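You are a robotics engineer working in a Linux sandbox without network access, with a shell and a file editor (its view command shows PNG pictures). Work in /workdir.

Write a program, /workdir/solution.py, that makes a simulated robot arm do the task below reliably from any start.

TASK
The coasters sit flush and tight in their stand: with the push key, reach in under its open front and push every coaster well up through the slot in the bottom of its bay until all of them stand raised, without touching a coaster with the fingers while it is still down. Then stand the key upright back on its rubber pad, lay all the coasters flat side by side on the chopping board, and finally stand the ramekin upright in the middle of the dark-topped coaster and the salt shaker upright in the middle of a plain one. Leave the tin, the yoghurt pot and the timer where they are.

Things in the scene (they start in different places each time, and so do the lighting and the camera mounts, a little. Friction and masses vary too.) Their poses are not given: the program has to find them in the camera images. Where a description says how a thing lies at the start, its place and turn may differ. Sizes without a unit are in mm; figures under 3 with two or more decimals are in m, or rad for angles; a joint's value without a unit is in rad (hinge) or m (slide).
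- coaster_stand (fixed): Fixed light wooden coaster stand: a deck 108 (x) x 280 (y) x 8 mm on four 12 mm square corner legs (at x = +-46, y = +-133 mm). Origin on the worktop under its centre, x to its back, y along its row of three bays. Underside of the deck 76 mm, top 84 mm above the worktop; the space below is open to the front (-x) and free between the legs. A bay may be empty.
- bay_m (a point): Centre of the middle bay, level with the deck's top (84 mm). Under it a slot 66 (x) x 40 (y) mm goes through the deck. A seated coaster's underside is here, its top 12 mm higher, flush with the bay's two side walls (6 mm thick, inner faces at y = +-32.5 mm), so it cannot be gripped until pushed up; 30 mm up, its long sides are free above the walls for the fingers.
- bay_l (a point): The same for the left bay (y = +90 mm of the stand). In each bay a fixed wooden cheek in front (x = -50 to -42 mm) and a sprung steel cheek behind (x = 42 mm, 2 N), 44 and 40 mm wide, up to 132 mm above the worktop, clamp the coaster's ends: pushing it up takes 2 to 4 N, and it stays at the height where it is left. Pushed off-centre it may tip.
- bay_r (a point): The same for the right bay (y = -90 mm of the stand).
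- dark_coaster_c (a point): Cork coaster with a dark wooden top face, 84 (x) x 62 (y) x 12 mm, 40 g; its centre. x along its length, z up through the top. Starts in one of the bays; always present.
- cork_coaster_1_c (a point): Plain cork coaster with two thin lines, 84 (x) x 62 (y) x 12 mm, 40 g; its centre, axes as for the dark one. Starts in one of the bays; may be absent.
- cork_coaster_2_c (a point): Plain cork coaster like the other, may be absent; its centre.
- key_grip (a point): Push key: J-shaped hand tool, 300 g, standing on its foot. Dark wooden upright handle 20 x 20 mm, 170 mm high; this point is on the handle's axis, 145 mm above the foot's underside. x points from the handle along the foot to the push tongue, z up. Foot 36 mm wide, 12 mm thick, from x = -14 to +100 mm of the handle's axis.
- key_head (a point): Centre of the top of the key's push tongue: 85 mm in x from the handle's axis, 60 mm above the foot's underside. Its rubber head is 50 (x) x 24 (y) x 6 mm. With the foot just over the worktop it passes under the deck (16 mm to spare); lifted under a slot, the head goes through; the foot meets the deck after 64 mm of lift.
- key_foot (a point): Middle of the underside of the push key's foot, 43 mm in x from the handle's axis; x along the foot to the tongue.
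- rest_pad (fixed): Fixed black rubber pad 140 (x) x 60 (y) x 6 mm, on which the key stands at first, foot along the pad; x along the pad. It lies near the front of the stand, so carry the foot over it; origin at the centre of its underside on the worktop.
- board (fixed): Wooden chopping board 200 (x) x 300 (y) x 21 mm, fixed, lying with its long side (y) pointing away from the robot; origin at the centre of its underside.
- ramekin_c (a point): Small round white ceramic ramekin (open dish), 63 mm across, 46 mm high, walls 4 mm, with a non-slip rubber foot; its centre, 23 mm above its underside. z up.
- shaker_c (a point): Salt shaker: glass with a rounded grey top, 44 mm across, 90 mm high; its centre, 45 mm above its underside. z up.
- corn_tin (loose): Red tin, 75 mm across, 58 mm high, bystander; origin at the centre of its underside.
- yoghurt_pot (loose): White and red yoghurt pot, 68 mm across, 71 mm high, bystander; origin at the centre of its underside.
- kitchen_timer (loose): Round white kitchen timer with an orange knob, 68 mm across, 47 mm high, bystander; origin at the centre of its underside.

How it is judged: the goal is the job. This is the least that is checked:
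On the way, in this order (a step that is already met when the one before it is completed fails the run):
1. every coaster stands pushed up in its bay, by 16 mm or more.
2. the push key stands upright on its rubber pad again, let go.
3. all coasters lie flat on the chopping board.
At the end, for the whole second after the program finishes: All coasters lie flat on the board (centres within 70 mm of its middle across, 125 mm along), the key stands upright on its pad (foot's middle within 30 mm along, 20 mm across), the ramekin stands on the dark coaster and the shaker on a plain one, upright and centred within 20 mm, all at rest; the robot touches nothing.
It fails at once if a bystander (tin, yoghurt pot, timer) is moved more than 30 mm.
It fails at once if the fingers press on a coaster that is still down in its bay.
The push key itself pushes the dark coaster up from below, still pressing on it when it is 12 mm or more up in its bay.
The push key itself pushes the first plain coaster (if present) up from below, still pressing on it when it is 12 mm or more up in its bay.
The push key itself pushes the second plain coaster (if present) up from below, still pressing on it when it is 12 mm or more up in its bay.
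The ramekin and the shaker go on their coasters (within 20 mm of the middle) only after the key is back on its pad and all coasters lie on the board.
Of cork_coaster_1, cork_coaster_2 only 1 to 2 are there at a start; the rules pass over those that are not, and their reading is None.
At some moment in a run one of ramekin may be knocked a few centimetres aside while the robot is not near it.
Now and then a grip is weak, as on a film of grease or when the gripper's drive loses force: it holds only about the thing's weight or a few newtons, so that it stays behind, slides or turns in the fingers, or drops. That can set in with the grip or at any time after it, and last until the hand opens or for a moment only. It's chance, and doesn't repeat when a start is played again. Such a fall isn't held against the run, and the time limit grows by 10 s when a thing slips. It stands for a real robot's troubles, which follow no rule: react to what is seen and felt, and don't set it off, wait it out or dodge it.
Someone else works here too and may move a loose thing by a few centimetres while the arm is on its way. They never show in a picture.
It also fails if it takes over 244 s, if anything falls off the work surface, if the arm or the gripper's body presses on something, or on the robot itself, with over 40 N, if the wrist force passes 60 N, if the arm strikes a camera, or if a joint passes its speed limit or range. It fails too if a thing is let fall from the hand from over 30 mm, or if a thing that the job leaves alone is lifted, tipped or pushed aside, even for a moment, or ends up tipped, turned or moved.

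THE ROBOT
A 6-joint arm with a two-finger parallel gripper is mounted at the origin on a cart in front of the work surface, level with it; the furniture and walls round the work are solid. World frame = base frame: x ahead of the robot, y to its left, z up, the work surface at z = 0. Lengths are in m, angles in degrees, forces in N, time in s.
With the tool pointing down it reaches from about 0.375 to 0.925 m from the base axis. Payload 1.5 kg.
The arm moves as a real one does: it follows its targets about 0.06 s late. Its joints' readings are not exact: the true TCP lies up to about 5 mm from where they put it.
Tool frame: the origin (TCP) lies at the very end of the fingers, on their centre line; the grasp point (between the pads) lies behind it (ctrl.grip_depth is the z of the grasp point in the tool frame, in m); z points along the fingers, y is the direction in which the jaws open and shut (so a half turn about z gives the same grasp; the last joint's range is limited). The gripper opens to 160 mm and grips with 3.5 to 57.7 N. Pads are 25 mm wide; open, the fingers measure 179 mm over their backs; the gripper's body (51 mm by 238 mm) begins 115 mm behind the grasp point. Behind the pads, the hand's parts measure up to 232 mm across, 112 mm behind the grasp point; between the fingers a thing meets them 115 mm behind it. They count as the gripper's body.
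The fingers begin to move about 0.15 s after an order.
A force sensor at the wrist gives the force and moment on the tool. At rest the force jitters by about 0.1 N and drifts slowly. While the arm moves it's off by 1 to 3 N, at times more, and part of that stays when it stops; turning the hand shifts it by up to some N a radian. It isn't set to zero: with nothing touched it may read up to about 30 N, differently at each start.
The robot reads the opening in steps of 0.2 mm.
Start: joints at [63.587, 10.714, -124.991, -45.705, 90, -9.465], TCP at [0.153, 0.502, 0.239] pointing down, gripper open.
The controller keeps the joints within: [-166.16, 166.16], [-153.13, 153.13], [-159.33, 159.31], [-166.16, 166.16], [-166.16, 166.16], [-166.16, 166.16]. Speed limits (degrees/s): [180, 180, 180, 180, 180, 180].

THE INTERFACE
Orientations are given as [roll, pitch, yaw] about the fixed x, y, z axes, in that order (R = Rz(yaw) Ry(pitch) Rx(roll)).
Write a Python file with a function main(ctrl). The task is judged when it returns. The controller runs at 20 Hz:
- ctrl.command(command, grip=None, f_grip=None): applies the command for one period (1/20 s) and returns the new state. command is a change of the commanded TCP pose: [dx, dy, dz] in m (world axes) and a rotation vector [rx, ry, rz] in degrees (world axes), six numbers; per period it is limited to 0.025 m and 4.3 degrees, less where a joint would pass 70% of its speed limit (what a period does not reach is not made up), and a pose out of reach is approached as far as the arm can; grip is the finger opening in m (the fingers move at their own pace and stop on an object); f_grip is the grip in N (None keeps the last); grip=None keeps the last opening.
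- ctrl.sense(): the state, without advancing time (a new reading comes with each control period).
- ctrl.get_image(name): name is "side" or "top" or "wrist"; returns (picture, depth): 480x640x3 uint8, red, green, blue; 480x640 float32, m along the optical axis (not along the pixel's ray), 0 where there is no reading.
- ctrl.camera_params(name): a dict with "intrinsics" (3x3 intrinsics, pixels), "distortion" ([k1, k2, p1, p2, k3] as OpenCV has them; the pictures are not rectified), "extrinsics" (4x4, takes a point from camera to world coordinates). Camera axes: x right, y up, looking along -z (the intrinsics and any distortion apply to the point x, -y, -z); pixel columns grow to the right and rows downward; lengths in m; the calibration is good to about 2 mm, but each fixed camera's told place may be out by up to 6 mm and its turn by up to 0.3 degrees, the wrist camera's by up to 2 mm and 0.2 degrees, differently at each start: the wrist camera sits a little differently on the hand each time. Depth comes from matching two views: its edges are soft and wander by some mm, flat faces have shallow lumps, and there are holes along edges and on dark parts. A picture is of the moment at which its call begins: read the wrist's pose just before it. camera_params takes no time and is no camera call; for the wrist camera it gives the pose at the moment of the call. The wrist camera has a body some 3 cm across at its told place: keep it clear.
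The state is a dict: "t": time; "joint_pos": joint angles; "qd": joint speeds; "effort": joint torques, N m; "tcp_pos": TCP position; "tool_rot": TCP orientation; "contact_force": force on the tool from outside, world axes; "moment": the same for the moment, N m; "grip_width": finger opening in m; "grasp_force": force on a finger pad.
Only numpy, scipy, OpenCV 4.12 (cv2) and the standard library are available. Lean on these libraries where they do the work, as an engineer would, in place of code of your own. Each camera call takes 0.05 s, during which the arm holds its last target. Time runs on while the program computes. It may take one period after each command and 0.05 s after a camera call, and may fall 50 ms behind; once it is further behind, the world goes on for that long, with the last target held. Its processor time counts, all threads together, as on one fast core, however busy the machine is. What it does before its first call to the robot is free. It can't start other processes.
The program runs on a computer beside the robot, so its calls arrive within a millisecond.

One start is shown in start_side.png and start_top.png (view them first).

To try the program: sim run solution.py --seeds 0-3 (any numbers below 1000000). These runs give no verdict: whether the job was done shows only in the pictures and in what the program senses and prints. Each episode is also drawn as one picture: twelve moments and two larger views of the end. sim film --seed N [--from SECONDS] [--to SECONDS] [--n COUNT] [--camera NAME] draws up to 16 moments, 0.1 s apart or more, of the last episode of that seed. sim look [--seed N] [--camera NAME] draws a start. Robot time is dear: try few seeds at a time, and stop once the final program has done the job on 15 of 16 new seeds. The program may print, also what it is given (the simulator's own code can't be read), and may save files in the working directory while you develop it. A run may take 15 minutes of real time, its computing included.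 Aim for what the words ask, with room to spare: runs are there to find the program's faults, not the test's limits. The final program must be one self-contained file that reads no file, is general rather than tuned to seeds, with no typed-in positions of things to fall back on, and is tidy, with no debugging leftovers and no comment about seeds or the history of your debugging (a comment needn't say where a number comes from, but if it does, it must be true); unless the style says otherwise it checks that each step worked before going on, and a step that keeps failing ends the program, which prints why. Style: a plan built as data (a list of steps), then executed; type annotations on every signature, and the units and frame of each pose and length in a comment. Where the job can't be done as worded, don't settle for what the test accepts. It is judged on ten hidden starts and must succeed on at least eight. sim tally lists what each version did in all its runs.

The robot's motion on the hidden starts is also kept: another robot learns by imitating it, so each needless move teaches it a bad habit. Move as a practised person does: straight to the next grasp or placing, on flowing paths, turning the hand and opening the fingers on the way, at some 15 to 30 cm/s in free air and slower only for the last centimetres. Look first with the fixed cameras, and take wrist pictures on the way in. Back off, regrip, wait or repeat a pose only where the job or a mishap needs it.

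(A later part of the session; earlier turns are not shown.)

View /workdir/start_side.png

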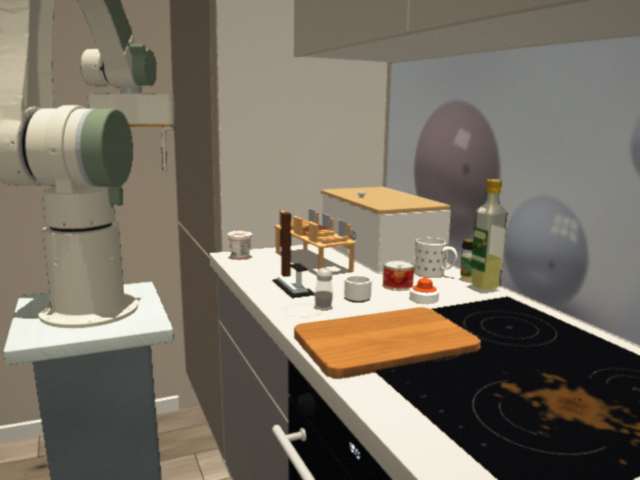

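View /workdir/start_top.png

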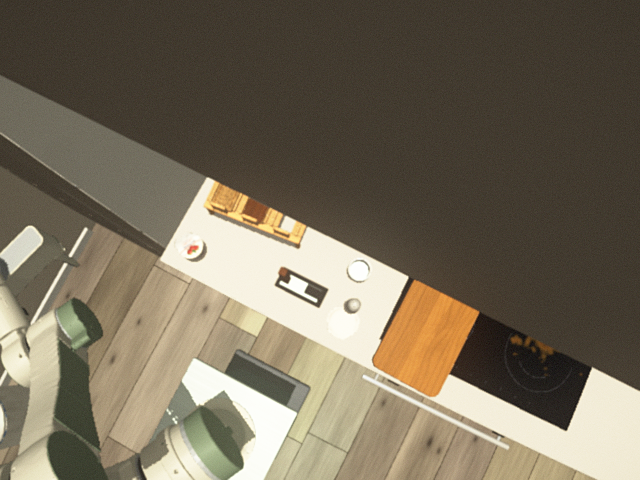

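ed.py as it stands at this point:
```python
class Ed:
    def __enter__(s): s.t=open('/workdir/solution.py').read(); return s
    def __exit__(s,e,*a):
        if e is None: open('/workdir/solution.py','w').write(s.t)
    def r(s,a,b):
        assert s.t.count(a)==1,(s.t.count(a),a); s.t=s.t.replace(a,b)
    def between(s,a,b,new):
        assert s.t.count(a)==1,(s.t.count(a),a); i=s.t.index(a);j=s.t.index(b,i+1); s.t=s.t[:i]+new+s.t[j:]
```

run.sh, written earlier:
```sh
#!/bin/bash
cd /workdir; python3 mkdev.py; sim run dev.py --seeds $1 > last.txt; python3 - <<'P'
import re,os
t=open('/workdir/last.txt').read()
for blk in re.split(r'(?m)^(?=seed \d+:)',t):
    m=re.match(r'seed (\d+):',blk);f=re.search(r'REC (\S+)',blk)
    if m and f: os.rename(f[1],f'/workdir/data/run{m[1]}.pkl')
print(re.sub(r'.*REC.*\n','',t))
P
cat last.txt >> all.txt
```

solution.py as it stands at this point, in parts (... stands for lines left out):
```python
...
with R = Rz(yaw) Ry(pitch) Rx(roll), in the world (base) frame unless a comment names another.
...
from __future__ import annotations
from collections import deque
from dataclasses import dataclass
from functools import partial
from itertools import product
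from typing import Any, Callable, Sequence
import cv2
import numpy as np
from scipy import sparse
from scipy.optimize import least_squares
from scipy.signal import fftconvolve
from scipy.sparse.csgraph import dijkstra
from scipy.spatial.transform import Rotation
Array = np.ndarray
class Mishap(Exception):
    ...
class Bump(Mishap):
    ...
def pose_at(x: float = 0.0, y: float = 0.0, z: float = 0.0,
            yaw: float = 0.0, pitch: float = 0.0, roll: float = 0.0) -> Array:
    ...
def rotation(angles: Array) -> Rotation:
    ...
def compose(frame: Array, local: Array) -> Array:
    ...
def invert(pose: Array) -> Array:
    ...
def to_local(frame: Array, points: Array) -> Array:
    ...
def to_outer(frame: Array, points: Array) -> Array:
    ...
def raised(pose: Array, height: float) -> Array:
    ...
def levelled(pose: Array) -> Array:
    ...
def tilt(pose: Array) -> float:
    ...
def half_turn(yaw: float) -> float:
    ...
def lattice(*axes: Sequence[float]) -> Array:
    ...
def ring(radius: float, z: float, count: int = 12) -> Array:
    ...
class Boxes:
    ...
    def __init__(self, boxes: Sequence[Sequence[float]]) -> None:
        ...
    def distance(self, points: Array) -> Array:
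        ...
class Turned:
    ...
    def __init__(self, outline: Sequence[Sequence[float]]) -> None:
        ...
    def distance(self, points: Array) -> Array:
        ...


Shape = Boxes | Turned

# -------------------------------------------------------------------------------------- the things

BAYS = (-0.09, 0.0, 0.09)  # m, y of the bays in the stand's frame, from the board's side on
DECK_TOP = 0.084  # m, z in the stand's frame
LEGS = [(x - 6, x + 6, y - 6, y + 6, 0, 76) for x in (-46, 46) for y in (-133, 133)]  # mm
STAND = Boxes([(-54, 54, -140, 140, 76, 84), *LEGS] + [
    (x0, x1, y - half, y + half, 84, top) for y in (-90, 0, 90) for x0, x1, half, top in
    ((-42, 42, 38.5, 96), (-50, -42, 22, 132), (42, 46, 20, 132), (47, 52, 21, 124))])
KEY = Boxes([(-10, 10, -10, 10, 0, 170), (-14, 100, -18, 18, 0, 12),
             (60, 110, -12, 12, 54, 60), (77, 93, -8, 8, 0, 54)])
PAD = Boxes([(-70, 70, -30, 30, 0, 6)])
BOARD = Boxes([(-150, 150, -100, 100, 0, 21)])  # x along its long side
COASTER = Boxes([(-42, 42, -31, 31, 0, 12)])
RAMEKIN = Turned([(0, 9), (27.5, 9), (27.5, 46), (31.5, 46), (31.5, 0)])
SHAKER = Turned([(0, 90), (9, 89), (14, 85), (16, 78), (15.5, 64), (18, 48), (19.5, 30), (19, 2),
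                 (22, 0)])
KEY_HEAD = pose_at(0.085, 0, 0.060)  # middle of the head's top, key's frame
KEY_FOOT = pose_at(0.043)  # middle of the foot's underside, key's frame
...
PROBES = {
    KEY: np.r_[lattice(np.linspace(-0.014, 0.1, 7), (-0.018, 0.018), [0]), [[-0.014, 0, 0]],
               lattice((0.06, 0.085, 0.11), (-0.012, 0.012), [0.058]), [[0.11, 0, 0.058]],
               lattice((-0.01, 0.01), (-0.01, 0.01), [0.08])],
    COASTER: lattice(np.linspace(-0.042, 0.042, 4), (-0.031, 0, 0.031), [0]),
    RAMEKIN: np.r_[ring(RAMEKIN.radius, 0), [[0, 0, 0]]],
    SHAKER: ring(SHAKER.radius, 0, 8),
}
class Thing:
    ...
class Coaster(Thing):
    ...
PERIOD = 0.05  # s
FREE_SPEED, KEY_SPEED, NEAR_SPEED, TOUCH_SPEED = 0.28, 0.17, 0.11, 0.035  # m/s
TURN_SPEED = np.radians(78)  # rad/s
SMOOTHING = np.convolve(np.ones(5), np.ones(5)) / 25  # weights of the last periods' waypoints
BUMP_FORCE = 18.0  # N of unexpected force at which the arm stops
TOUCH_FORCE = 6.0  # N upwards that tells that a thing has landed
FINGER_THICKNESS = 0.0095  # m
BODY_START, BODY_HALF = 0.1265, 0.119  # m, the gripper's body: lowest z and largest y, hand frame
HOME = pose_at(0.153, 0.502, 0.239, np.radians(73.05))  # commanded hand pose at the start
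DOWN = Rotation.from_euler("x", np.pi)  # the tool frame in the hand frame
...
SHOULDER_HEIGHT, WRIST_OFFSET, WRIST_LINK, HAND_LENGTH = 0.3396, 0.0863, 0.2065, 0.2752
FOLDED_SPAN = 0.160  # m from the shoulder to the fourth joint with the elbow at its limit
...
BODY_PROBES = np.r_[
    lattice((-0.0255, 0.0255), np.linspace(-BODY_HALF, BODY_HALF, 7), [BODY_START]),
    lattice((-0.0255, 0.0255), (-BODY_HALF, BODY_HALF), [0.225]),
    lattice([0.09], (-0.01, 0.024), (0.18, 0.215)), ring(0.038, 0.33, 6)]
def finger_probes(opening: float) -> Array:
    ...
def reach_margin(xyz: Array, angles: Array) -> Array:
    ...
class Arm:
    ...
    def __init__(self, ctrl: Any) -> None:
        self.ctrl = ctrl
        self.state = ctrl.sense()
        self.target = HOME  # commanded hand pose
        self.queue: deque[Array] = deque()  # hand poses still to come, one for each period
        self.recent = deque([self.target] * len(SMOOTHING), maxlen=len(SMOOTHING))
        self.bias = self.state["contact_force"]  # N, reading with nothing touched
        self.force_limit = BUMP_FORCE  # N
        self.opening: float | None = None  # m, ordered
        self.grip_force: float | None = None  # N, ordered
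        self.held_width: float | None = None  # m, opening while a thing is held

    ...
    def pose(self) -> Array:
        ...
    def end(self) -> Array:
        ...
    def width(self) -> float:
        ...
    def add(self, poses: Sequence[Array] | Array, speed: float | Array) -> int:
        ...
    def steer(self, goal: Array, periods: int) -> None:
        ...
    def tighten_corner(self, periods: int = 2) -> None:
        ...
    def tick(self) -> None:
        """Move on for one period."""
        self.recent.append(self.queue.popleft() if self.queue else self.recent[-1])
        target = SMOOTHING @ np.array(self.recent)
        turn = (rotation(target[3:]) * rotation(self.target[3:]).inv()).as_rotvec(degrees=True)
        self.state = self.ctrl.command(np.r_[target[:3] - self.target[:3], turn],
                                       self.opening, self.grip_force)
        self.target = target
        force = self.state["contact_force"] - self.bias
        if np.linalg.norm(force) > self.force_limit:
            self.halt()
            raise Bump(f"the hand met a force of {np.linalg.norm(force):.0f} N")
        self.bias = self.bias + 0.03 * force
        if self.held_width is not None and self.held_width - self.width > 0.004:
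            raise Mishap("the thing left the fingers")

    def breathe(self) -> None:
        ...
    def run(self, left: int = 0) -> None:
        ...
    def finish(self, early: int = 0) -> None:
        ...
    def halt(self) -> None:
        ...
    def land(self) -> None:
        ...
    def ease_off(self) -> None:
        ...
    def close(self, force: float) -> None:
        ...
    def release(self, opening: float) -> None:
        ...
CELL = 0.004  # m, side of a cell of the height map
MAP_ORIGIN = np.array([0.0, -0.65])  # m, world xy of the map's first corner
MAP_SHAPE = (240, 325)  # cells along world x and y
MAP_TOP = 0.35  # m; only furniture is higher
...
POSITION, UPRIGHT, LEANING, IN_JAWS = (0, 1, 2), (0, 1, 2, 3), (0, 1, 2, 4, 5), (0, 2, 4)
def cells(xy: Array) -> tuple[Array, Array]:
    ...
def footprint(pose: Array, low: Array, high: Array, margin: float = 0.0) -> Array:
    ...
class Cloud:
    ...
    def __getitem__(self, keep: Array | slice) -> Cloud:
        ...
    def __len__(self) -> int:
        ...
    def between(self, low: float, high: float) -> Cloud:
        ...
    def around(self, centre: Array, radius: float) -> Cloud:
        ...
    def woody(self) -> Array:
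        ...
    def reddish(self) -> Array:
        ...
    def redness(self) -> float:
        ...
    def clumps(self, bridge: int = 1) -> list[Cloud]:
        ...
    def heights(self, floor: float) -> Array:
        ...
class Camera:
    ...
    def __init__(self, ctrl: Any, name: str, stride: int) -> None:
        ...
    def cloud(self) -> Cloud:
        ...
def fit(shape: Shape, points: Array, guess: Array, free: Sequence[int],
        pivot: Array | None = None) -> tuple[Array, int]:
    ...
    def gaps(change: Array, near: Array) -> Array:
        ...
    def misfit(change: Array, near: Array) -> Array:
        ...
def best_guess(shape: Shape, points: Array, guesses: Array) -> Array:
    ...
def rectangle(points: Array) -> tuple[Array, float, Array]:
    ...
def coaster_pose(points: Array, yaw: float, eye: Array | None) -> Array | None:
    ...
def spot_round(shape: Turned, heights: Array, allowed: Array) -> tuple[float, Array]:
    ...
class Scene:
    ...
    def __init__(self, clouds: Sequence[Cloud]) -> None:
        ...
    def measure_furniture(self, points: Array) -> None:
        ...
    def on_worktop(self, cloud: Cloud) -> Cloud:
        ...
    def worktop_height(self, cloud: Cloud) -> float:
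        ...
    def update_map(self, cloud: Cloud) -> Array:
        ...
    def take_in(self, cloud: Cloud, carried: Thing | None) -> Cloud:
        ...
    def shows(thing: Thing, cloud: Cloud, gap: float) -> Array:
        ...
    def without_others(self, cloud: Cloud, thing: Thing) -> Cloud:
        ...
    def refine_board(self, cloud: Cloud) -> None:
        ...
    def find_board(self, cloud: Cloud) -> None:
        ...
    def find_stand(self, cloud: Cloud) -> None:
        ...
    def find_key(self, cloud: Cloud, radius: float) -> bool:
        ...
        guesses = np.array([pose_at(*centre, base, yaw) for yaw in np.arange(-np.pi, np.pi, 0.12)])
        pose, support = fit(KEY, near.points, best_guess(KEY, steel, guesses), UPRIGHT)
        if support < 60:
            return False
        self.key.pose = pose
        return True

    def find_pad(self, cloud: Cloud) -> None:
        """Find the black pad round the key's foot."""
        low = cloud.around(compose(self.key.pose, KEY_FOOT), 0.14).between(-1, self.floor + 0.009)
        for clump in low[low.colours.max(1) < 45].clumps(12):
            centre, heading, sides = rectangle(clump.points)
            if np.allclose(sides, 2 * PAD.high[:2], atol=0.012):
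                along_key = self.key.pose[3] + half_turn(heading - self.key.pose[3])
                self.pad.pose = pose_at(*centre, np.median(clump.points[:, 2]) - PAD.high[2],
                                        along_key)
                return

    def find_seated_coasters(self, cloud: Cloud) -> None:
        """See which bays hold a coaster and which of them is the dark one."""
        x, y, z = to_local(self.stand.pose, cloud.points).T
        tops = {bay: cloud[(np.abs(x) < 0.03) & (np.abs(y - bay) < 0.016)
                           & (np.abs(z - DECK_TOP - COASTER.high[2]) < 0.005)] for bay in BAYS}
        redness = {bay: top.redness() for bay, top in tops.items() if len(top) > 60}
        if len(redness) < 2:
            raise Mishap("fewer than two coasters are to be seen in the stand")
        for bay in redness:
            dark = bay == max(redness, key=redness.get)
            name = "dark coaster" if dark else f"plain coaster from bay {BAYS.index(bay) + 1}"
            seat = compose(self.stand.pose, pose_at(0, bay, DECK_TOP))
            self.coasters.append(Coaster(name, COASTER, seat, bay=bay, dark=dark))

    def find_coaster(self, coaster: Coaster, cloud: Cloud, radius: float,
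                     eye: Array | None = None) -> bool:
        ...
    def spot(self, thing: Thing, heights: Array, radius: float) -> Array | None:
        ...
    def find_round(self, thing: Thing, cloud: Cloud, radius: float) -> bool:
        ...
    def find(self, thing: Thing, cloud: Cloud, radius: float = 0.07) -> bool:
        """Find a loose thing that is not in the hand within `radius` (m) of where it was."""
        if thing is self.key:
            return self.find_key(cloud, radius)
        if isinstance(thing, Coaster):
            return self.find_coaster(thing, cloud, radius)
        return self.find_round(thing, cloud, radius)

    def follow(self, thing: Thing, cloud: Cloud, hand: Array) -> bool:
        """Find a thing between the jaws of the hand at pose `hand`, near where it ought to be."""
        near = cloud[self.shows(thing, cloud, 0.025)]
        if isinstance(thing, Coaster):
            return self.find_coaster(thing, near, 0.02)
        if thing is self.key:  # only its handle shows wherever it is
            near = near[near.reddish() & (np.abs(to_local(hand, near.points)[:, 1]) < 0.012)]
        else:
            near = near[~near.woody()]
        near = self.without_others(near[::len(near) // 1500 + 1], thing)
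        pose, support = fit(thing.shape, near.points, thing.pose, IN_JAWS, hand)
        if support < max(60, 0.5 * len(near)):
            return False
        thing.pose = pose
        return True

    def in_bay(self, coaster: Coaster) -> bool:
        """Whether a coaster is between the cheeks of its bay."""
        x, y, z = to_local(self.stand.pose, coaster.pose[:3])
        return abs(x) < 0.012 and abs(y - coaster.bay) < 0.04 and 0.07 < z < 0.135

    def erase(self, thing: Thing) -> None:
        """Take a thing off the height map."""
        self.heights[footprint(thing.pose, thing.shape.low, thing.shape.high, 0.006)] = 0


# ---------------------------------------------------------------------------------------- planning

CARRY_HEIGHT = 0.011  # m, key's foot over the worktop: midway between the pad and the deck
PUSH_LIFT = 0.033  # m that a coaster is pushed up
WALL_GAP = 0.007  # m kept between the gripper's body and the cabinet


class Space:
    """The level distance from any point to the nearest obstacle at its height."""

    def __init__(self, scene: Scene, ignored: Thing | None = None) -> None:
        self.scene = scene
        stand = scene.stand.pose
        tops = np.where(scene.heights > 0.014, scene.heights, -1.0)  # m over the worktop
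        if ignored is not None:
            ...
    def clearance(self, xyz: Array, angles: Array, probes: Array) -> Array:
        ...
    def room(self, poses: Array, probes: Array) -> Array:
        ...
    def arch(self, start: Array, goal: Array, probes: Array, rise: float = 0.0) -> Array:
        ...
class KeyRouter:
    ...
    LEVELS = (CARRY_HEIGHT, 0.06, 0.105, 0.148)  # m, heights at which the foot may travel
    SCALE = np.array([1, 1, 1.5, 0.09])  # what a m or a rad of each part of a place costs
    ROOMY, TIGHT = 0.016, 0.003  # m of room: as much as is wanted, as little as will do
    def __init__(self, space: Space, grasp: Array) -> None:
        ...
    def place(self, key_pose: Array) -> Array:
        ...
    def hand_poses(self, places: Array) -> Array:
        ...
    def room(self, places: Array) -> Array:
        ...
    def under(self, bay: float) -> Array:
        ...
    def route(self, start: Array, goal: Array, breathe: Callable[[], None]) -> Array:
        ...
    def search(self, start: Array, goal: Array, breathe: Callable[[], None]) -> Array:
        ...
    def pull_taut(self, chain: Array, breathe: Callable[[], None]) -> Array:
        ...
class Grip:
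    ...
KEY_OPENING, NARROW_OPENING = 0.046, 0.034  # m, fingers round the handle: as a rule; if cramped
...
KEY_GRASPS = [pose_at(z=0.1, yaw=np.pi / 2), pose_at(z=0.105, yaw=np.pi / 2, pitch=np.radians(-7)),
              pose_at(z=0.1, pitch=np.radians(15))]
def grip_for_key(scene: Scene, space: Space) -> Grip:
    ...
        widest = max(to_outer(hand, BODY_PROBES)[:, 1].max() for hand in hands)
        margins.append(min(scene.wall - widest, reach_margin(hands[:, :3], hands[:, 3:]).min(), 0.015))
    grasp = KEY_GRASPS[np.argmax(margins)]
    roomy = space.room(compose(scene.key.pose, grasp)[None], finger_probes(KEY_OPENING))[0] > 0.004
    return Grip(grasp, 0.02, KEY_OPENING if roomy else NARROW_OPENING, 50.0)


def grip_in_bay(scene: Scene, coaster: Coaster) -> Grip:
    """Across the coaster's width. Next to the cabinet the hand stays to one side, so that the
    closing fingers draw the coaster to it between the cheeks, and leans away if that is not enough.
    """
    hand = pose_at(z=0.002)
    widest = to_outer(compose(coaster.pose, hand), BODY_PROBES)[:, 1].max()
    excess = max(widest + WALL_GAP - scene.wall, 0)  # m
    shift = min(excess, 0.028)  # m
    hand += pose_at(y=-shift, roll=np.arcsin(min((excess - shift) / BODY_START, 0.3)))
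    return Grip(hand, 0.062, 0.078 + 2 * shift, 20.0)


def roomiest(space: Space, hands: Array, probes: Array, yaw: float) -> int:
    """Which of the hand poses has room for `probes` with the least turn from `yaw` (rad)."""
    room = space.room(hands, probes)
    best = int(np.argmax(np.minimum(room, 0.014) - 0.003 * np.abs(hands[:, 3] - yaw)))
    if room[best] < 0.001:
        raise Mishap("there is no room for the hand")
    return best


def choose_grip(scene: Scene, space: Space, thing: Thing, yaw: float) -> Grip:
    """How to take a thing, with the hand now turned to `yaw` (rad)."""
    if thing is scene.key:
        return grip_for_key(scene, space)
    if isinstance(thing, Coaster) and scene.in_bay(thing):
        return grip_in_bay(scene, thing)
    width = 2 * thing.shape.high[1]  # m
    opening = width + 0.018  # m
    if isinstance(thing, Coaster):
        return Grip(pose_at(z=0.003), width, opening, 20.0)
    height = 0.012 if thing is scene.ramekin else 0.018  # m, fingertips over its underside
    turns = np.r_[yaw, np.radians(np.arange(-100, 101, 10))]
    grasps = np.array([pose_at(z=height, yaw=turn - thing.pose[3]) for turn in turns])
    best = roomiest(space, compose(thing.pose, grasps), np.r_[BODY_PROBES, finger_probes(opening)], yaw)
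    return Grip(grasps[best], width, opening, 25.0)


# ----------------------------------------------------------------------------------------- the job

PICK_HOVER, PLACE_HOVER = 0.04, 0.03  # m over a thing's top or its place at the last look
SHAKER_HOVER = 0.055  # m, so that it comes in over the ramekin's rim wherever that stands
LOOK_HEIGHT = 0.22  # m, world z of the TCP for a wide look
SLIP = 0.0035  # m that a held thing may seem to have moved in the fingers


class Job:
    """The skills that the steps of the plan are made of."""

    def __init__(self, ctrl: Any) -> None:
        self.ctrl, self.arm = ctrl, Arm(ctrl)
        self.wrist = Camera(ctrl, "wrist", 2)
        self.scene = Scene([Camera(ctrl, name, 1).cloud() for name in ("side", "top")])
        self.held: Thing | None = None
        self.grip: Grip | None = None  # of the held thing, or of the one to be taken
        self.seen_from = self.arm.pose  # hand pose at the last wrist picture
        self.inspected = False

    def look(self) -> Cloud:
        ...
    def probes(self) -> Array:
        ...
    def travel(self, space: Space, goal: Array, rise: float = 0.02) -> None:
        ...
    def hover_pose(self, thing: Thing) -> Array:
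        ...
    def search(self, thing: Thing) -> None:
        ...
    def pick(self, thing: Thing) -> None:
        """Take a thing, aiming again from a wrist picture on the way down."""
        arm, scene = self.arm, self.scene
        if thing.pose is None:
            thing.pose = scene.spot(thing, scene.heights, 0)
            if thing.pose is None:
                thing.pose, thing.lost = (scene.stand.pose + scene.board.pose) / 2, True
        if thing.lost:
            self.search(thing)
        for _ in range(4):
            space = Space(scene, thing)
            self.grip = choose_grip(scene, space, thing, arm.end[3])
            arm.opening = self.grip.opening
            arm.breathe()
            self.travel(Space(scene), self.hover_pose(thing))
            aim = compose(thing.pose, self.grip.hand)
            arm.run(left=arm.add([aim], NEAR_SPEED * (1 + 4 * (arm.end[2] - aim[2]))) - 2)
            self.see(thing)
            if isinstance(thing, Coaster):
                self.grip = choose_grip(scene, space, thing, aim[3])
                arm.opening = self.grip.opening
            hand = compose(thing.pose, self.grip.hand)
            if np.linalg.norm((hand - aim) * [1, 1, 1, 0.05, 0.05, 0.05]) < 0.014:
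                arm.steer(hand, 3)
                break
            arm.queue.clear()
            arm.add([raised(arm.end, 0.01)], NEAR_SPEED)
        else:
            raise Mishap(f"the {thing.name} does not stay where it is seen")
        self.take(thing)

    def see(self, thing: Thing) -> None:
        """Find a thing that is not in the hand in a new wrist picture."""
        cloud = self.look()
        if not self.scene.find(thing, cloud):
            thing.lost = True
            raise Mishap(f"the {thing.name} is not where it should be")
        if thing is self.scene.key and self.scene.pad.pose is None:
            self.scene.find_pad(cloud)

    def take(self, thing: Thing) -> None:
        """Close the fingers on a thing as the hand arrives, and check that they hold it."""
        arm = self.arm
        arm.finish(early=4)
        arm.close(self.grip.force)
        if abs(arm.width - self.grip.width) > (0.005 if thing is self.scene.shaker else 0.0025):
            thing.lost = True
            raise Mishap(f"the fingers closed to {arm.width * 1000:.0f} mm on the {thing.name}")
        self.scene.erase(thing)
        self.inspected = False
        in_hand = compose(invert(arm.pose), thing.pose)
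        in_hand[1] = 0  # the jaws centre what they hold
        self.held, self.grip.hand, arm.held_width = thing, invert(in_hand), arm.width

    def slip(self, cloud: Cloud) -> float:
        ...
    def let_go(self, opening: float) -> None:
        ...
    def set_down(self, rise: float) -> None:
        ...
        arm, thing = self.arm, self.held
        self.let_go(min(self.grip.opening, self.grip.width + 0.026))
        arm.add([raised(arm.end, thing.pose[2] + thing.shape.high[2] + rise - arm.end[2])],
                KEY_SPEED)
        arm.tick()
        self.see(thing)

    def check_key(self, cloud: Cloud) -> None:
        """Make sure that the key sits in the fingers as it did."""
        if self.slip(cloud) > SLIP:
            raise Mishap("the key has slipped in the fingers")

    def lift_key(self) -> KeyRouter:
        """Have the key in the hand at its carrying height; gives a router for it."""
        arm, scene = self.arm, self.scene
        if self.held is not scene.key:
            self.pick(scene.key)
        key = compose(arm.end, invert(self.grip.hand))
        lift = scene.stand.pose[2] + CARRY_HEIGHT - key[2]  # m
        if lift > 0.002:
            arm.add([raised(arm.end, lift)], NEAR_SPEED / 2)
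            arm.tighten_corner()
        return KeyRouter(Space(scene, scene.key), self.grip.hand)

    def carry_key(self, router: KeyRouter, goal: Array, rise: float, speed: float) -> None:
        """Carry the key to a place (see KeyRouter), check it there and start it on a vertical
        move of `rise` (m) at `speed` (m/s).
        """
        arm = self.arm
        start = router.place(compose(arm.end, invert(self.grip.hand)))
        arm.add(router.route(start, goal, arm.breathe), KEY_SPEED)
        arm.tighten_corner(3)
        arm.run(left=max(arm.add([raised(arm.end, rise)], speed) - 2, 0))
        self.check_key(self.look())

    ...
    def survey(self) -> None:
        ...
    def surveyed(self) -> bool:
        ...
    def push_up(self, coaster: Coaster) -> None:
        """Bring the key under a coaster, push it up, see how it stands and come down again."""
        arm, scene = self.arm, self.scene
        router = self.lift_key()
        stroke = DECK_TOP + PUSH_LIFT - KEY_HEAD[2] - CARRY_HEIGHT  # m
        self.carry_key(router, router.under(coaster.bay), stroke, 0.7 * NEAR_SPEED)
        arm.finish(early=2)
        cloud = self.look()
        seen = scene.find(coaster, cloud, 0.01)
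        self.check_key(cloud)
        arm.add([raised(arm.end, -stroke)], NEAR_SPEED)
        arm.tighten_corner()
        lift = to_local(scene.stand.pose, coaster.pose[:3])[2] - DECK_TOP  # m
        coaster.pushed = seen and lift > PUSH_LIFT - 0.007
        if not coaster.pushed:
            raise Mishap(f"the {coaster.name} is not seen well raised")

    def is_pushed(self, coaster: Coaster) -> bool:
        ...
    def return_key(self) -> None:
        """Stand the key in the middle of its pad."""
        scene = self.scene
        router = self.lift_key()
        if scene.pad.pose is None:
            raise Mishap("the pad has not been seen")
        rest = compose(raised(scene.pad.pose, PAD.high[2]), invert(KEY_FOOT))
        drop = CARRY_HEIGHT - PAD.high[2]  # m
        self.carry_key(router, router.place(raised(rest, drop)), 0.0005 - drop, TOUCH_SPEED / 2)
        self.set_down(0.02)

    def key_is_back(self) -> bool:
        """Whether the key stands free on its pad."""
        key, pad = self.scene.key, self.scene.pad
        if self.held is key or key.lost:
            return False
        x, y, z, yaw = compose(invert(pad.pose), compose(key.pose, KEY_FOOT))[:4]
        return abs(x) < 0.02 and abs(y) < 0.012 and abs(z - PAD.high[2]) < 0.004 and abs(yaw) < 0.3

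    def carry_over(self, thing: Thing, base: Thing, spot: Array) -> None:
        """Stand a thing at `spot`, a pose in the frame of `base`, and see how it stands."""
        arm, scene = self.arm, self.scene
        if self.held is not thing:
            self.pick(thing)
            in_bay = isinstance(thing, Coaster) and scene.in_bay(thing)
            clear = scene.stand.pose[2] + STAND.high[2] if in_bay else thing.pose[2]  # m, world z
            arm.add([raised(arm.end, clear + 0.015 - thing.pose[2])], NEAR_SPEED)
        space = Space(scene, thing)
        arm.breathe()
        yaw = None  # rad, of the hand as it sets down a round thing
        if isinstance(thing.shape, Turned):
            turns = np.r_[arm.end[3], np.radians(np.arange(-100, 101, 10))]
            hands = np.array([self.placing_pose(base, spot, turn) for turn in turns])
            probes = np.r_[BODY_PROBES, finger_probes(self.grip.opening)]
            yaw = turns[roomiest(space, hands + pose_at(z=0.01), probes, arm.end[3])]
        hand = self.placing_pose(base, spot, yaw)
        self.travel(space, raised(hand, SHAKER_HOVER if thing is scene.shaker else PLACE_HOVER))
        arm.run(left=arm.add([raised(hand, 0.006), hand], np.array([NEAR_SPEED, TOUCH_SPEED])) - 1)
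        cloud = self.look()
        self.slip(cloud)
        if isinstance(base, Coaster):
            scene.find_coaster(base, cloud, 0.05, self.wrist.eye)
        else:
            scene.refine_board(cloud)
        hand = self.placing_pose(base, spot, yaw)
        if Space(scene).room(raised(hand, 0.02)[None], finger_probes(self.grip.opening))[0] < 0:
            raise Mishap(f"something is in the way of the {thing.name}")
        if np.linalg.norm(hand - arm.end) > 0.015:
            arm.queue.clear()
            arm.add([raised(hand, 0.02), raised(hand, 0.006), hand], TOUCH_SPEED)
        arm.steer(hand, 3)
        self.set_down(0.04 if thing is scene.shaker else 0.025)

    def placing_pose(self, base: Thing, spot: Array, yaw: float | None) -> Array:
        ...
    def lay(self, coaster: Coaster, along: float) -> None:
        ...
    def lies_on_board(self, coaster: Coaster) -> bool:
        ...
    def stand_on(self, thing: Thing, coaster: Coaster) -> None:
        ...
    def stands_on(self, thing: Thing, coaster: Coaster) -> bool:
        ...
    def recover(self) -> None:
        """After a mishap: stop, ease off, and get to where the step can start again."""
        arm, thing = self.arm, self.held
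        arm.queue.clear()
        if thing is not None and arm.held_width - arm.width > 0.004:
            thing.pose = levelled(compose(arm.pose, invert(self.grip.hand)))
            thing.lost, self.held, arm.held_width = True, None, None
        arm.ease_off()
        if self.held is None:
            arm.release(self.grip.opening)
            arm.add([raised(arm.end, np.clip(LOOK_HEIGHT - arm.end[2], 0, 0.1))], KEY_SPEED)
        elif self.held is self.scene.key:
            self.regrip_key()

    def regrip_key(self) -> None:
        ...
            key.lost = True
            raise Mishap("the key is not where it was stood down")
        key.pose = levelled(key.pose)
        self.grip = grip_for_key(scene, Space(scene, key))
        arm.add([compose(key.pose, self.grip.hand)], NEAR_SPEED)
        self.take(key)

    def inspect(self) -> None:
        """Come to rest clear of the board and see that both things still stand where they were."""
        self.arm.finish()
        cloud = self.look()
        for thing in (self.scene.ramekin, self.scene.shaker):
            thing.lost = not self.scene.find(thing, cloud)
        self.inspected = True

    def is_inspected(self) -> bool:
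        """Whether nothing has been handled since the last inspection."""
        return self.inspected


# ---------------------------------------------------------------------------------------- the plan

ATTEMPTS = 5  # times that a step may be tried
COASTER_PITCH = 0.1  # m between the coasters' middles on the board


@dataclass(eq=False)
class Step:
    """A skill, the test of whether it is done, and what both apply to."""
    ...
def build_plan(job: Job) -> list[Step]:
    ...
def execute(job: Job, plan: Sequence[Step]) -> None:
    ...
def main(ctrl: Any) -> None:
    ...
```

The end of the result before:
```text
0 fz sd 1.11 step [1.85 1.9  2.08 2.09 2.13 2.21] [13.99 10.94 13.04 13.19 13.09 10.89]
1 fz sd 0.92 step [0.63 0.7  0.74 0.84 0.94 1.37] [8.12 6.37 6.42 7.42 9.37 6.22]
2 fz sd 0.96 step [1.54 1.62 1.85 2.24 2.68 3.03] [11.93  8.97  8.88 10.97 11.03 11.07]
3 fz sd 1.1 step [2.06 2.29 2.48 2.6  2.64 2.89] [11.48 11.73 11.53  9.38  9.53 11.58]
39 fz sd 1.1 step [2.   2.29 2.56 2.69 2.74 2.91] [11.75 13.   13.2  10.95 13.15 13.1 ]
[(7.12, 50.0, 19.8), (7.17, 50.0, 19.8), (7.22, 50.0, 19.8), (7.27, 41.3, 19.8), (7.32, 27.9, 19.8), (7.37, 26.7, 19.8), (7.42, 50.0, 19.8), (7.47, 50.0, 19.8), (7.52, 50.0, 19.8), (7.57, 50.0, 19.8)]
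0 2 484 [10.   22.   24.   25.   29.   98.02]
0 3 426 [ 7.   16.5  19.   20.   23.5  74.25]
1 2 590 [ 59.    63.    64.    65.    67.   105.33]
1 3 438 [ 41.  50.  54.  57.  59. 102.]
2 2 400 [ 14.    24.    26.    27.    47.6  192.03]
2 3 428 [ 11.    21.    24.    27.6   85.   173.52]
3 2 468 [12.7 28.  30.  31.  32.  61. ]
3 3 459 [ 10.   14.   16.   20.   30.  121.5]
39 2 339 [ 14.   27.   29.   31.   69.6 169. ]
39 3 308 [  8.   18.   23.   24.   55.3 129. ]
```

```bash
cd /workdir; python3 - <<'E'
from ed import Ed
with Ed() as e:
    e.between('    def find_pad(','    def find_seated_coasters(','''    def find_pad(self, cloud: Cloud) -> None:
        """Find the black pad under the key; where it does not show whole, go by the key's foot."""
        foot = raised(compose(self.key.pose, KEY_FOOT), -PAD.high[2])
        low = cloud.around(foot, 0.13).between(-1, self.floor + 0.009)
        black = low.points[low.colours.max(1) < 85]
        if self.pad.pose is None:
            self.pad.pose = foot
        if len(black) < 100:
            return
        shifts = lattice(np.arange(-4, 5) * 0.008, np.arange(-4, 5) * 0.006, [0],
                         np.radians(np.arange(-15, 16, 5)), [0], [0])  # poses in the foot's frame
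        guess = best_guess(PAD, black, compose(foot, shifts))
        black = black[PAD.distance(to_local(guess, black)) < 0.008]
        centre, heading, sides = rectangle(black)
        if np.allclose(sides, 2 * PAD.high[:2], atol=0.009):
            self.pad.pose = pose_at(*centre, np.median(black[:, 2]) - PAD.high[2],
                                    foot[3] + half_turn(heading - foot[3]))

''')
    e.between('    def follow(','    def in_bay(','''    def follow(self, thing: Thing, cloud: Cloud, hand: Array) -> bool:
        """Find a thing between the jaws of the hand at pose `hand`, near where it ought to be."""
        near = cloud[self.shows(thing, cloud, 0.035)]
        near = near[np.abs(to_local(hand, near.points)[:, 1]) < thing.shape.high[1] + 0.003]
        if isinstance(thing, Coaster):
            return self.find_coaster(thing, near, 0.03)
        near = near[near.reddish() if thing is self.key else ~near.woody()]  # of the key, its handle
        points = self.without_others(near[::len(near) // 1500 + 1], thing).points
        if len(points) < 60:
            return False
        pose, support = fit(thing.shape, points, thing.pose, IN_JAWS, hand)
        if support < 0.85 * len(points):
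            slips = lattice((0, -0.01, 0.01), [0], np.arange(-10, 3) * 0.006, [0],
                            np.radians(np.arange(-40, 41, 8)), [0])  # poses in the hand frame
            guesses = compose(hand, compose(slips, compose(invert(hand), thing.pose)))
            other = fit(thing.shape, points, best_guess(thing.shape, points, guesses), IN_JAWS, hand)
            if other[1] > 1.1 * support:
                pose, support = other
        if support < 0.5 * len(points):
            return False
        thing.pose = pose
        return True

    def ground_under(self, thing: Thing) -> float | None:
        """World z (m) at which a held thing could be stood down where it is, if it could."""
        pose, low, high = levelled(thing.pose), thing.shape.low, thing.shape.high
        cover = footprint(pose, low, high)
        if thing is self.key:
            if compose(pose, KEY_FOOT)[0] < self.edge + 0.015 or pose[2] > self.floor + 0.07:
                return None
            cover &= ~footprint(self.stand.pose, STAND.low, STAND.high, 0.012)
            if (cover & footprint(self.pad.pose, PAD.low, PAD.high, -CELL / 2)).any():
                return self.pad.pose[2] + PAD.high[2]
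        return self.floor if np.mean(self.heights[cover] > 0.014) < 0.05 else None

''')
    e.r("PUSH_LIFT = 0.033","PUSH_LIFT = 0.035")
    e.r("WALL_GAP = 0.007","WALL_GAP = 0.006")
    e.r("DECK_TOP = 0.084  # m, z in the stand's frame","DECK_TOP, WALL_TOP = 0.084, 0.096  # m, z of the deck's and the bay walls' tops, stand's frame")
    e.r("np.abs(z - DECK_TOP - COASTER.high[2])","np.abs(z - WALL_TOP)")
    e.between('def grip_in_bay(','def roomiest(','''def grip_for_coaster(scene: Scene, space: Space, coaster: Coaster) -> Grip:
    """Pinch a coaster by its edges: across its width and square to it, unless the cabinet, its
    own tilt or its neighbours call for a lean or for a grip across its length.
    """
    corners = to_outer(coaster.pose, lattice(*zip(COASTER.low, COASTER.high)))  # m, world frame
    centre, in_bay = corners.mean(0), scene.in_bay(coaster)
    ground = scene.stand.pose[2] + WALL_TOP if in_bay else corners[:, 2].min()  # m, world z
    across_length = -np.copysign(np.pi / 2, coaster.pose[3])  # rad
    best, least = None, np.inf
    for turn in (0.0,) if in_bay else (0.0, across_length):
        square = compose(coaster.pose, pose_at(yaw=turn))
        for lean in np.radians([0, 3, 6, 9, 12, 15, 18, 21, 24, -6, -12, -18]):
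            hand = pose_at(*centre, *square[3:5], square[5] + lean)
            local = to_local(hand, corners)  # m, hand frame
            width = np.ptp(local[:, 1])
            shift = min(0.035 * lean, 0.01) if in_bay and lean > 0 else 0.0  # m, off the cabinet
            opening = width + 0.015 + 2 * shift
            hand = compose(hand, pose_at(0, -shift, local[1::2, 2].min() - 0.009))
            shallow = max(ground + 0.001 - to_outer(hand, finger_probes(opening))[:, 2].min(), 0)
            hand = raised(hand, shallow)
            into_wall = to_outer(hand, BODY_PROBES)[:, 1].max() + WALL_GAP - scene.wall  # m
            cost = (shallow + 0.01 * abs(lean) + 0.002 * abs(turn) + 3 * max(into_wall, 0)
                    + 0.05 * max(abs(hand[5]) - 0.4, 0))
            if not in_bay:
                cost += max(0.004 - space.room(hand[None], finger_probes(opening))[0], 0)
            if cost < least:
                best, least = Grip(compose(invert(coaster.pose), hand), width, opening, 20.0), cost
    return best


''')
    e.between('    if isinstance(thing, Coaster) and scene.in_bay(thing):\n        return grip_in_bay','    height = 0.012 if','''    if isinstance(thing, Coaster):
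        return grip_for_coaster(scene, space, thing)
    width = 2 * thing.shape.radius  # m
    opening = width + 0.018  # m
''')
    e.r('''        if thing is self.scene.key and self.scene.pad.pose is None:
            self.scene.find_pad(cloud)
''','''        if thing is self.scene.key and self.first_pick:
            self.scene.find_pad(cloud)
''')
    e.r('''        self.inspected = False

    def look''','''        self.first_pick, self.inspected = True, False

    def look''')
    e.r('''        self.scene.erase(thing)
        self.inspected = False
''','''        self.scene.erase(thing)
        self.first_pick = self.inspected = False
''')
    e.r('''        in_hand[1] = 0  # the jaws centre what they hold
''','''        middle = to_outer(in_hand, np.array([0, 0, thing.shape.high[2] / 2]))  # m, hand frame
        in_hand[1] -= middle[1]  # the jaws centre what they hold
''')
    e.r("(0.005 if thing is self.scene.shaker else 0.0025)","(0.0025 if thing is self.scene.key else 0.005)")
    e.between('    def check_key(','    def lift_key(','''    def check_grip(self, cloud: Cloud) -> None:
        """Make sure that the held thing sits in the fingers as it did."""
        if self.slip(cloud) > SLIP:
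            raise Mishap(f"the {self.held.name} has slipped in the fingers")

''')
    e.t=e.t.replace("self.check_key(","self.check_grip(")
    e.r('''        arm.run(left=max(arm.add([raised(arm.end, rise)], speed) - 2, 0))
''','''        left = max(arm.add([raised(arm.end, rise)], speed) - 2, 0)
        while len(arm.queue) > left:
            arm.tick()
            if len(arm.queue) > left + 8 and arm.feels_lighter():
                self.check_grip(self.look())
''')
    e.r('''        if self.held_width is not None and self.held_width - self.width > 0.004:
            raise Mishap("the thing left the fingers")
''','''        self.lifts.append(self.state["contact_force"][2])
        if self.held_width is not None and self.held_width - self.width > 0.004:
            raise Mishap("the thing left the fingers")

    def feels_lighter(self) -> bool:
        """Whether the grip has just slackened or the load has just lost about the key's weight."""
        lifts = np.array(self.lifts)
        lighter = len(lifts) == self.lifts.maxlen and lifts[-4:].mean() - lifts[:8].mean() > 2.0
        if lighter:
            self.lifts.clear()
        return lighter or self.state["grasp_force"] < 0.7 * self.grip_force
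''')
    e.r('''        self.force_limit = BUMP_FORCE  # N
''','''        self.force_limit = BUMP_FORCE  # N
        self.lifts: deque[float] = deque(maxlen=14)  # N, the last upward forces
''')
    e.r('''        arm.add(router.route(start, goal, arm.breathe), KEY_SPEED)
''','''        arm.add(router.route(start, goal, arm.breathe), KEY_SPEED)
        arm.lifts.clear()
''')
    e.r('''        if scene.pad.pose is None:
            raise Mishap("the pad has not been seen")
''','')
    e.between('    def carry_over(','    def lay(','''    def lift(self, thing: Thing) -> None:
        """Take a thing, start it upwards and see that it comes along."""
        arm, scene = self.arm, self.scene
        self.pick(thing)
        in_bay = isinstance(thing, Coaster) and scene.in_bay(thing)
        rise = scene.stand.pose[2] + STAND.high[2] - thing.pose[2] if in_bay else 0.012  # m
        arm.add([raised(arm.end, max(rise, 0.012) + 0.02)], NEAR_SPEED)
        arm.run(left=1)
        if isinstance(thing, Coaster):
            self.slip(self.look())
        else:
            self.check_grip(self.look())

    def carry_over(self, thing: Thing, base: Thing, spot: Array) -> None:
        """Stand a thing at `spot`, a pose in the frame of `base`, and see how it stands."""
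        arm, scene = self.arm, self.scene
        if self.held is not thing:
            self.lift(thing)
        space = Space(scene, thing)
        yaw = scene.board.pose[3]  # rad, of the hand as it sets the thing down
        if isinstance(thing.shape, Turned):
            turns = np.r_[arm.end[3], np.radians(np.arange(-100, 101, 10))]
            hands = np.tile(raised(self.placing_pose(base, spot, 0), 0.01), (len(turns), 1))
            hands[:, 3] = turns
            probes = np.r_[BODY_PROBES, finger_probes(self.grip.opening)]
            yaw = turns[roomiest(space, hands, probes, arm.end[3])]
        hand = self.placing_pose(base, spot, yaw)
        self.travel(space, raised(hand, SHAKER_HOVER if thing is scene.shaker else PLACE_HOVER))
        arm.run(left=arm.add([raised(hand, 0.005), hand], np.array([NEAR_SPEED, TOUCH_SPEED])) - 2)
        cloud = self.look()
        self.slip(cloud)
        if isinstance(base, Coaster):
            scene.find_coaster(base, cloud, 0.05, self.wrist.eye)
        else:
            scene.refine_board(cloud)
        hand = self.placing_pose(base, spot, yaw)
        if np.linalg.norm((hand - arm.end) * POSE_SCALE) > 0.006:
            arm.queue.clear()
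            arm.add([raised(hand, 0.02), raised(hand, 0.005), hand],
                    np.array([NEAR_SPEED, NEAR_SPEED, TOUCH_SPEED]))
        arm.steer(hand, 3)
        if Space(scene, thing).room(raised(hand, 0.028)[None], finger_probes(arm.width + 0.01))[0] < 0:
            raise Mishap(f"something is in the way of the {thing.name}")
        self.set_down(0.04 if thing is scene.shaker else 0.025)

    def placing_pose(self, base: Thing, spot: Array, yaw: float) -> Array:
        """The hand pose, turned to `yaw` (rad), that brings the held thing lowest over `spot` of
        `base`: with the thing level, unless a leaning finger would then land first.
        """
        goal, shape = compose(base.pose, spot)[:3], self.held.shape  # m, world frame
        in_hand = invert(self.grip.hand)
        lowest = np.r_[to_outer(in_hand, PROBES[shape]), finger_probes(self.grip.width + 0.02)]
        options = []
        for share in (1, 0.75, 0.5, 0.25, 0):
            hand = pose_at(0, 0, 0, yaw, self.grip.hand[4], share * self.grip.hand[5])
            middle = to_outer(hand, in_hand[:3])
            hand[:3] = goal - [*middle[:2], to_outer(hand, lowest)[:, 2].min() - 0.0005]
            options.append((hand[2] + middle[2], hand))
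        return options[np.argmin([height for height, _ in options])][1]

''')
    e.r("(hand - aim) * [1, 1, 1, 0.05, 0.05, 0.05]","(hand - aim) * POSE_SCALE")
    e.r("SLIP = 0.0035  # m that a held thing may seem to have moved in the fingers","SLIP = 0.0035  # m that a held thing may seem to have moved in the fingers\nPOSE_SCALE = np.array([1, 1, 1, 0.05, 0.05, 0.05])  # m that a m or a rad of a pose counts for")
    e.between('''        elif self.held is self.scene.key:''','    def inspect(','''        elif not isinstance(thing, Coaster):
            self.regrip()

    def regrip(self) -> None:
        """Stand the held thing down where it is, if that is safe, and take it afresh."""
        arm, scene, thing = self.arm, self.scene, self.held
        self.slip(self.look())
        ground = scene.ground_under(thing)
        if ground is None:
            return
        hand = compose(pose_at(*thing.pose[:2], ground, thing.pose[3]), self.grip.hand)
        arm.add([self.off_wall(hand)], 1.5 * TOUCH_SPEED)
        self.let_go(self.grip.width + 0.014)
        if not scene.follow(thing, self.look(), self.seen_from):
            thing.lost = True
            raise Mishap(f"the {thing.name} is not where it was stood down")
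        self.grip = choose_grip(scene, Space(scene, thing), thing, arm.end[3])
        arm.add([self.off_wall(compose(thing.pose, self.grip.hand))], NEAR_SPEED)
        self.take(thing)

    def off_wall(self, hand: Array) -> Array:
        """A hand pose, moved away from the cabinet if the hand or its camera would touch that."""
        excess = to_outer(hand, BODY_PROBES)[:, 1].max() + WALL_GAP - self.scene.wall  # m
        return hand - pose_at(y=max(excess, 0))

''')
    e.r("ATTEMPTS = 5","ATTEMPTS = 6")
E
time ./run.sh 0,1,36,39
```

```text
seed 0: ran (67.05 s, 0.8 s of it while the program computed)
  peaks (forces smoothed over 0.04 s; joint_speed as a share of its limit): {'wrist_N': 12.91, 'joint_speed': 0.56}; upsets: ['ramekin knocked at 43.7 s']
  printed:
       0.0 s  survey the stand on the way to the key
       2.6 s  push up the plain coaster from bay 3
       8.5 s  push up the dark coaster
      10.7 s  push up the plain coaster from bay 1
      13.0 s  stand the key on its pad
      16.9 s  lay the plain coaster from bay 1 on the board
      22.6 s  lay the dark coaster on the board
      29.8 s  lay the plain coaster from bay 3 on the board
      37.9 s  stand the ramekin on the dark coaster
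      42.5 s  stand the shaker on the plain coaster from bay 1
      48.1 s  inspect the result
      49.1 s  stand the ramekin on the dark coaster
      52.8 s  mishap: the ramekin has slipped in the fingers
      53.2 s  stand the ramekin on the dark coaster
      56.3 s  lay the dark coaster on the board
      57.8 s  mishap: the dark coaster is not where it should be
      58.3 s  lay the dark coaster on the board
      62.2 s  mishap: the dark coaster is not to be seen in the hand
      62.6 s  lay the dark coaster on the board
      64.1 s  mishap: the dark coaster is not to be seen in the hand
      64.5 s  lay the dark coaster on the board
      64.9 s  mishap: the dark coaster is not to be seen in the hand
      64.9 s  lay the dark coaster on the board
      65.3 s  mishap: the dark coaster is not to be seen in the hand
    stopped: could not lay the dark coaster on the board: the dark coaster is not to be seen in the hand
seed 1: ran (58.41 s, 0.96 s of it while the program computed)
  peaks (forces smoothed over 0.04 s; joint_speed as a share of its limit): {'wrist_N': 10.49, 'joint_speed': 0.49}; upsets: ['ramekin knocked at 34.8 s']
  printed:
       0.0 s  survey the stand on the way to the key
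       2.5 s  push up the dark coaster
      10.7 s  push up the plain coaster from bay 2
      13.0 s  push up the plain coaster from bay 1
      15.2 s  stand the key on its pad
      20.8 s  lay the plain coaster from bay 1 on the board
      26.6 s  lay the plain coaster from bay 2 on the board
      33.1 s  lay the dark coaster on the board
      40.2 s  stand the ramekin on the dark coaster
      43.1 s  mishap: there is no clear way for the hand
      46.3 s  stand the ramekin on the dark coaster
      46.3 s  mishap: there is no clear way for the hand
      47.7 s  stand the ramekin on the dark coaster
      50.2 s  stand the shaker on the plain coaster from bay 1
      55.6 s  inspect the result
      56.6 s  done
seed 36: ran (24.61 s, 0.51 s of it while the program computed)
  peaks (forces smoothed over 0.04 s; joint_speed as a share of its limit): {'wrist_N': 14.28, 'joint_speed': 0.51}
  printed:
       0.0 s  survey the stand on the way to the key
       2.5 s  push up the dark coaster
       9.5 s  mishap: the key has slipped in the fingers
      10.4 s  mishap: the hand met a force of 20 N
      10.8 s  push up the dark coaster
      14.4 s  mishap: the key has slipped in the fingers
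      15.6 s  mishap: the hand met a force of 21 N
      16.0 s  push up the dark coaster
      19.1 s  mishap: the fingers closed to 24 mm on the key
      19.3 s  push up the dark coaster
      23.2 s  mishap: the fingers closed to 24 mm on the key
    stopped: could not push up the dark coaster: the fingers closed to 24 mm on the key
seed 39: ran (54.69 s, 0.69 s of it while the program computed)
  peaks (forces smoothed over 0.04 s; joint_speed as a share of its limit): {'wrist_N': 8.58, 'joint_speed': 0.56}
  printed:
       0.0 s  survey the stand on the way to the key
       2.6 s  push up the plain coaster from bay 3
       8.2 s  push up the plain coaster from bay 2
      10.3 s  push up the dark coaster
      12.6 s  stand the key on its pad
      16.5 s  lay the dark coaster on the board
      22.5 s  lay the plain coaster from bay 2 on the board
      30.1 s  lay the plain coaster from bay 3 on the board
      38.5 s  stand the ramekin on the dark coaster
      46.5 s  stand the shaker on the plain coaster from bay 2
      51.9 s  inspect the result
      52.9 s  done
seed 0 drawn, picture: /workdir/pics/film_56_0.png
seed 1 drawn, picture: /workdir/pics/film_56_1.png
seed 36 drawn, picture: /workdir/pics/film_56_36.png
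seed 39 drawn, picture: /workdir/pics/film_56_39.png
4 run


real	5m24.881s
user	0m0.187s
sys	0m0.087s
```

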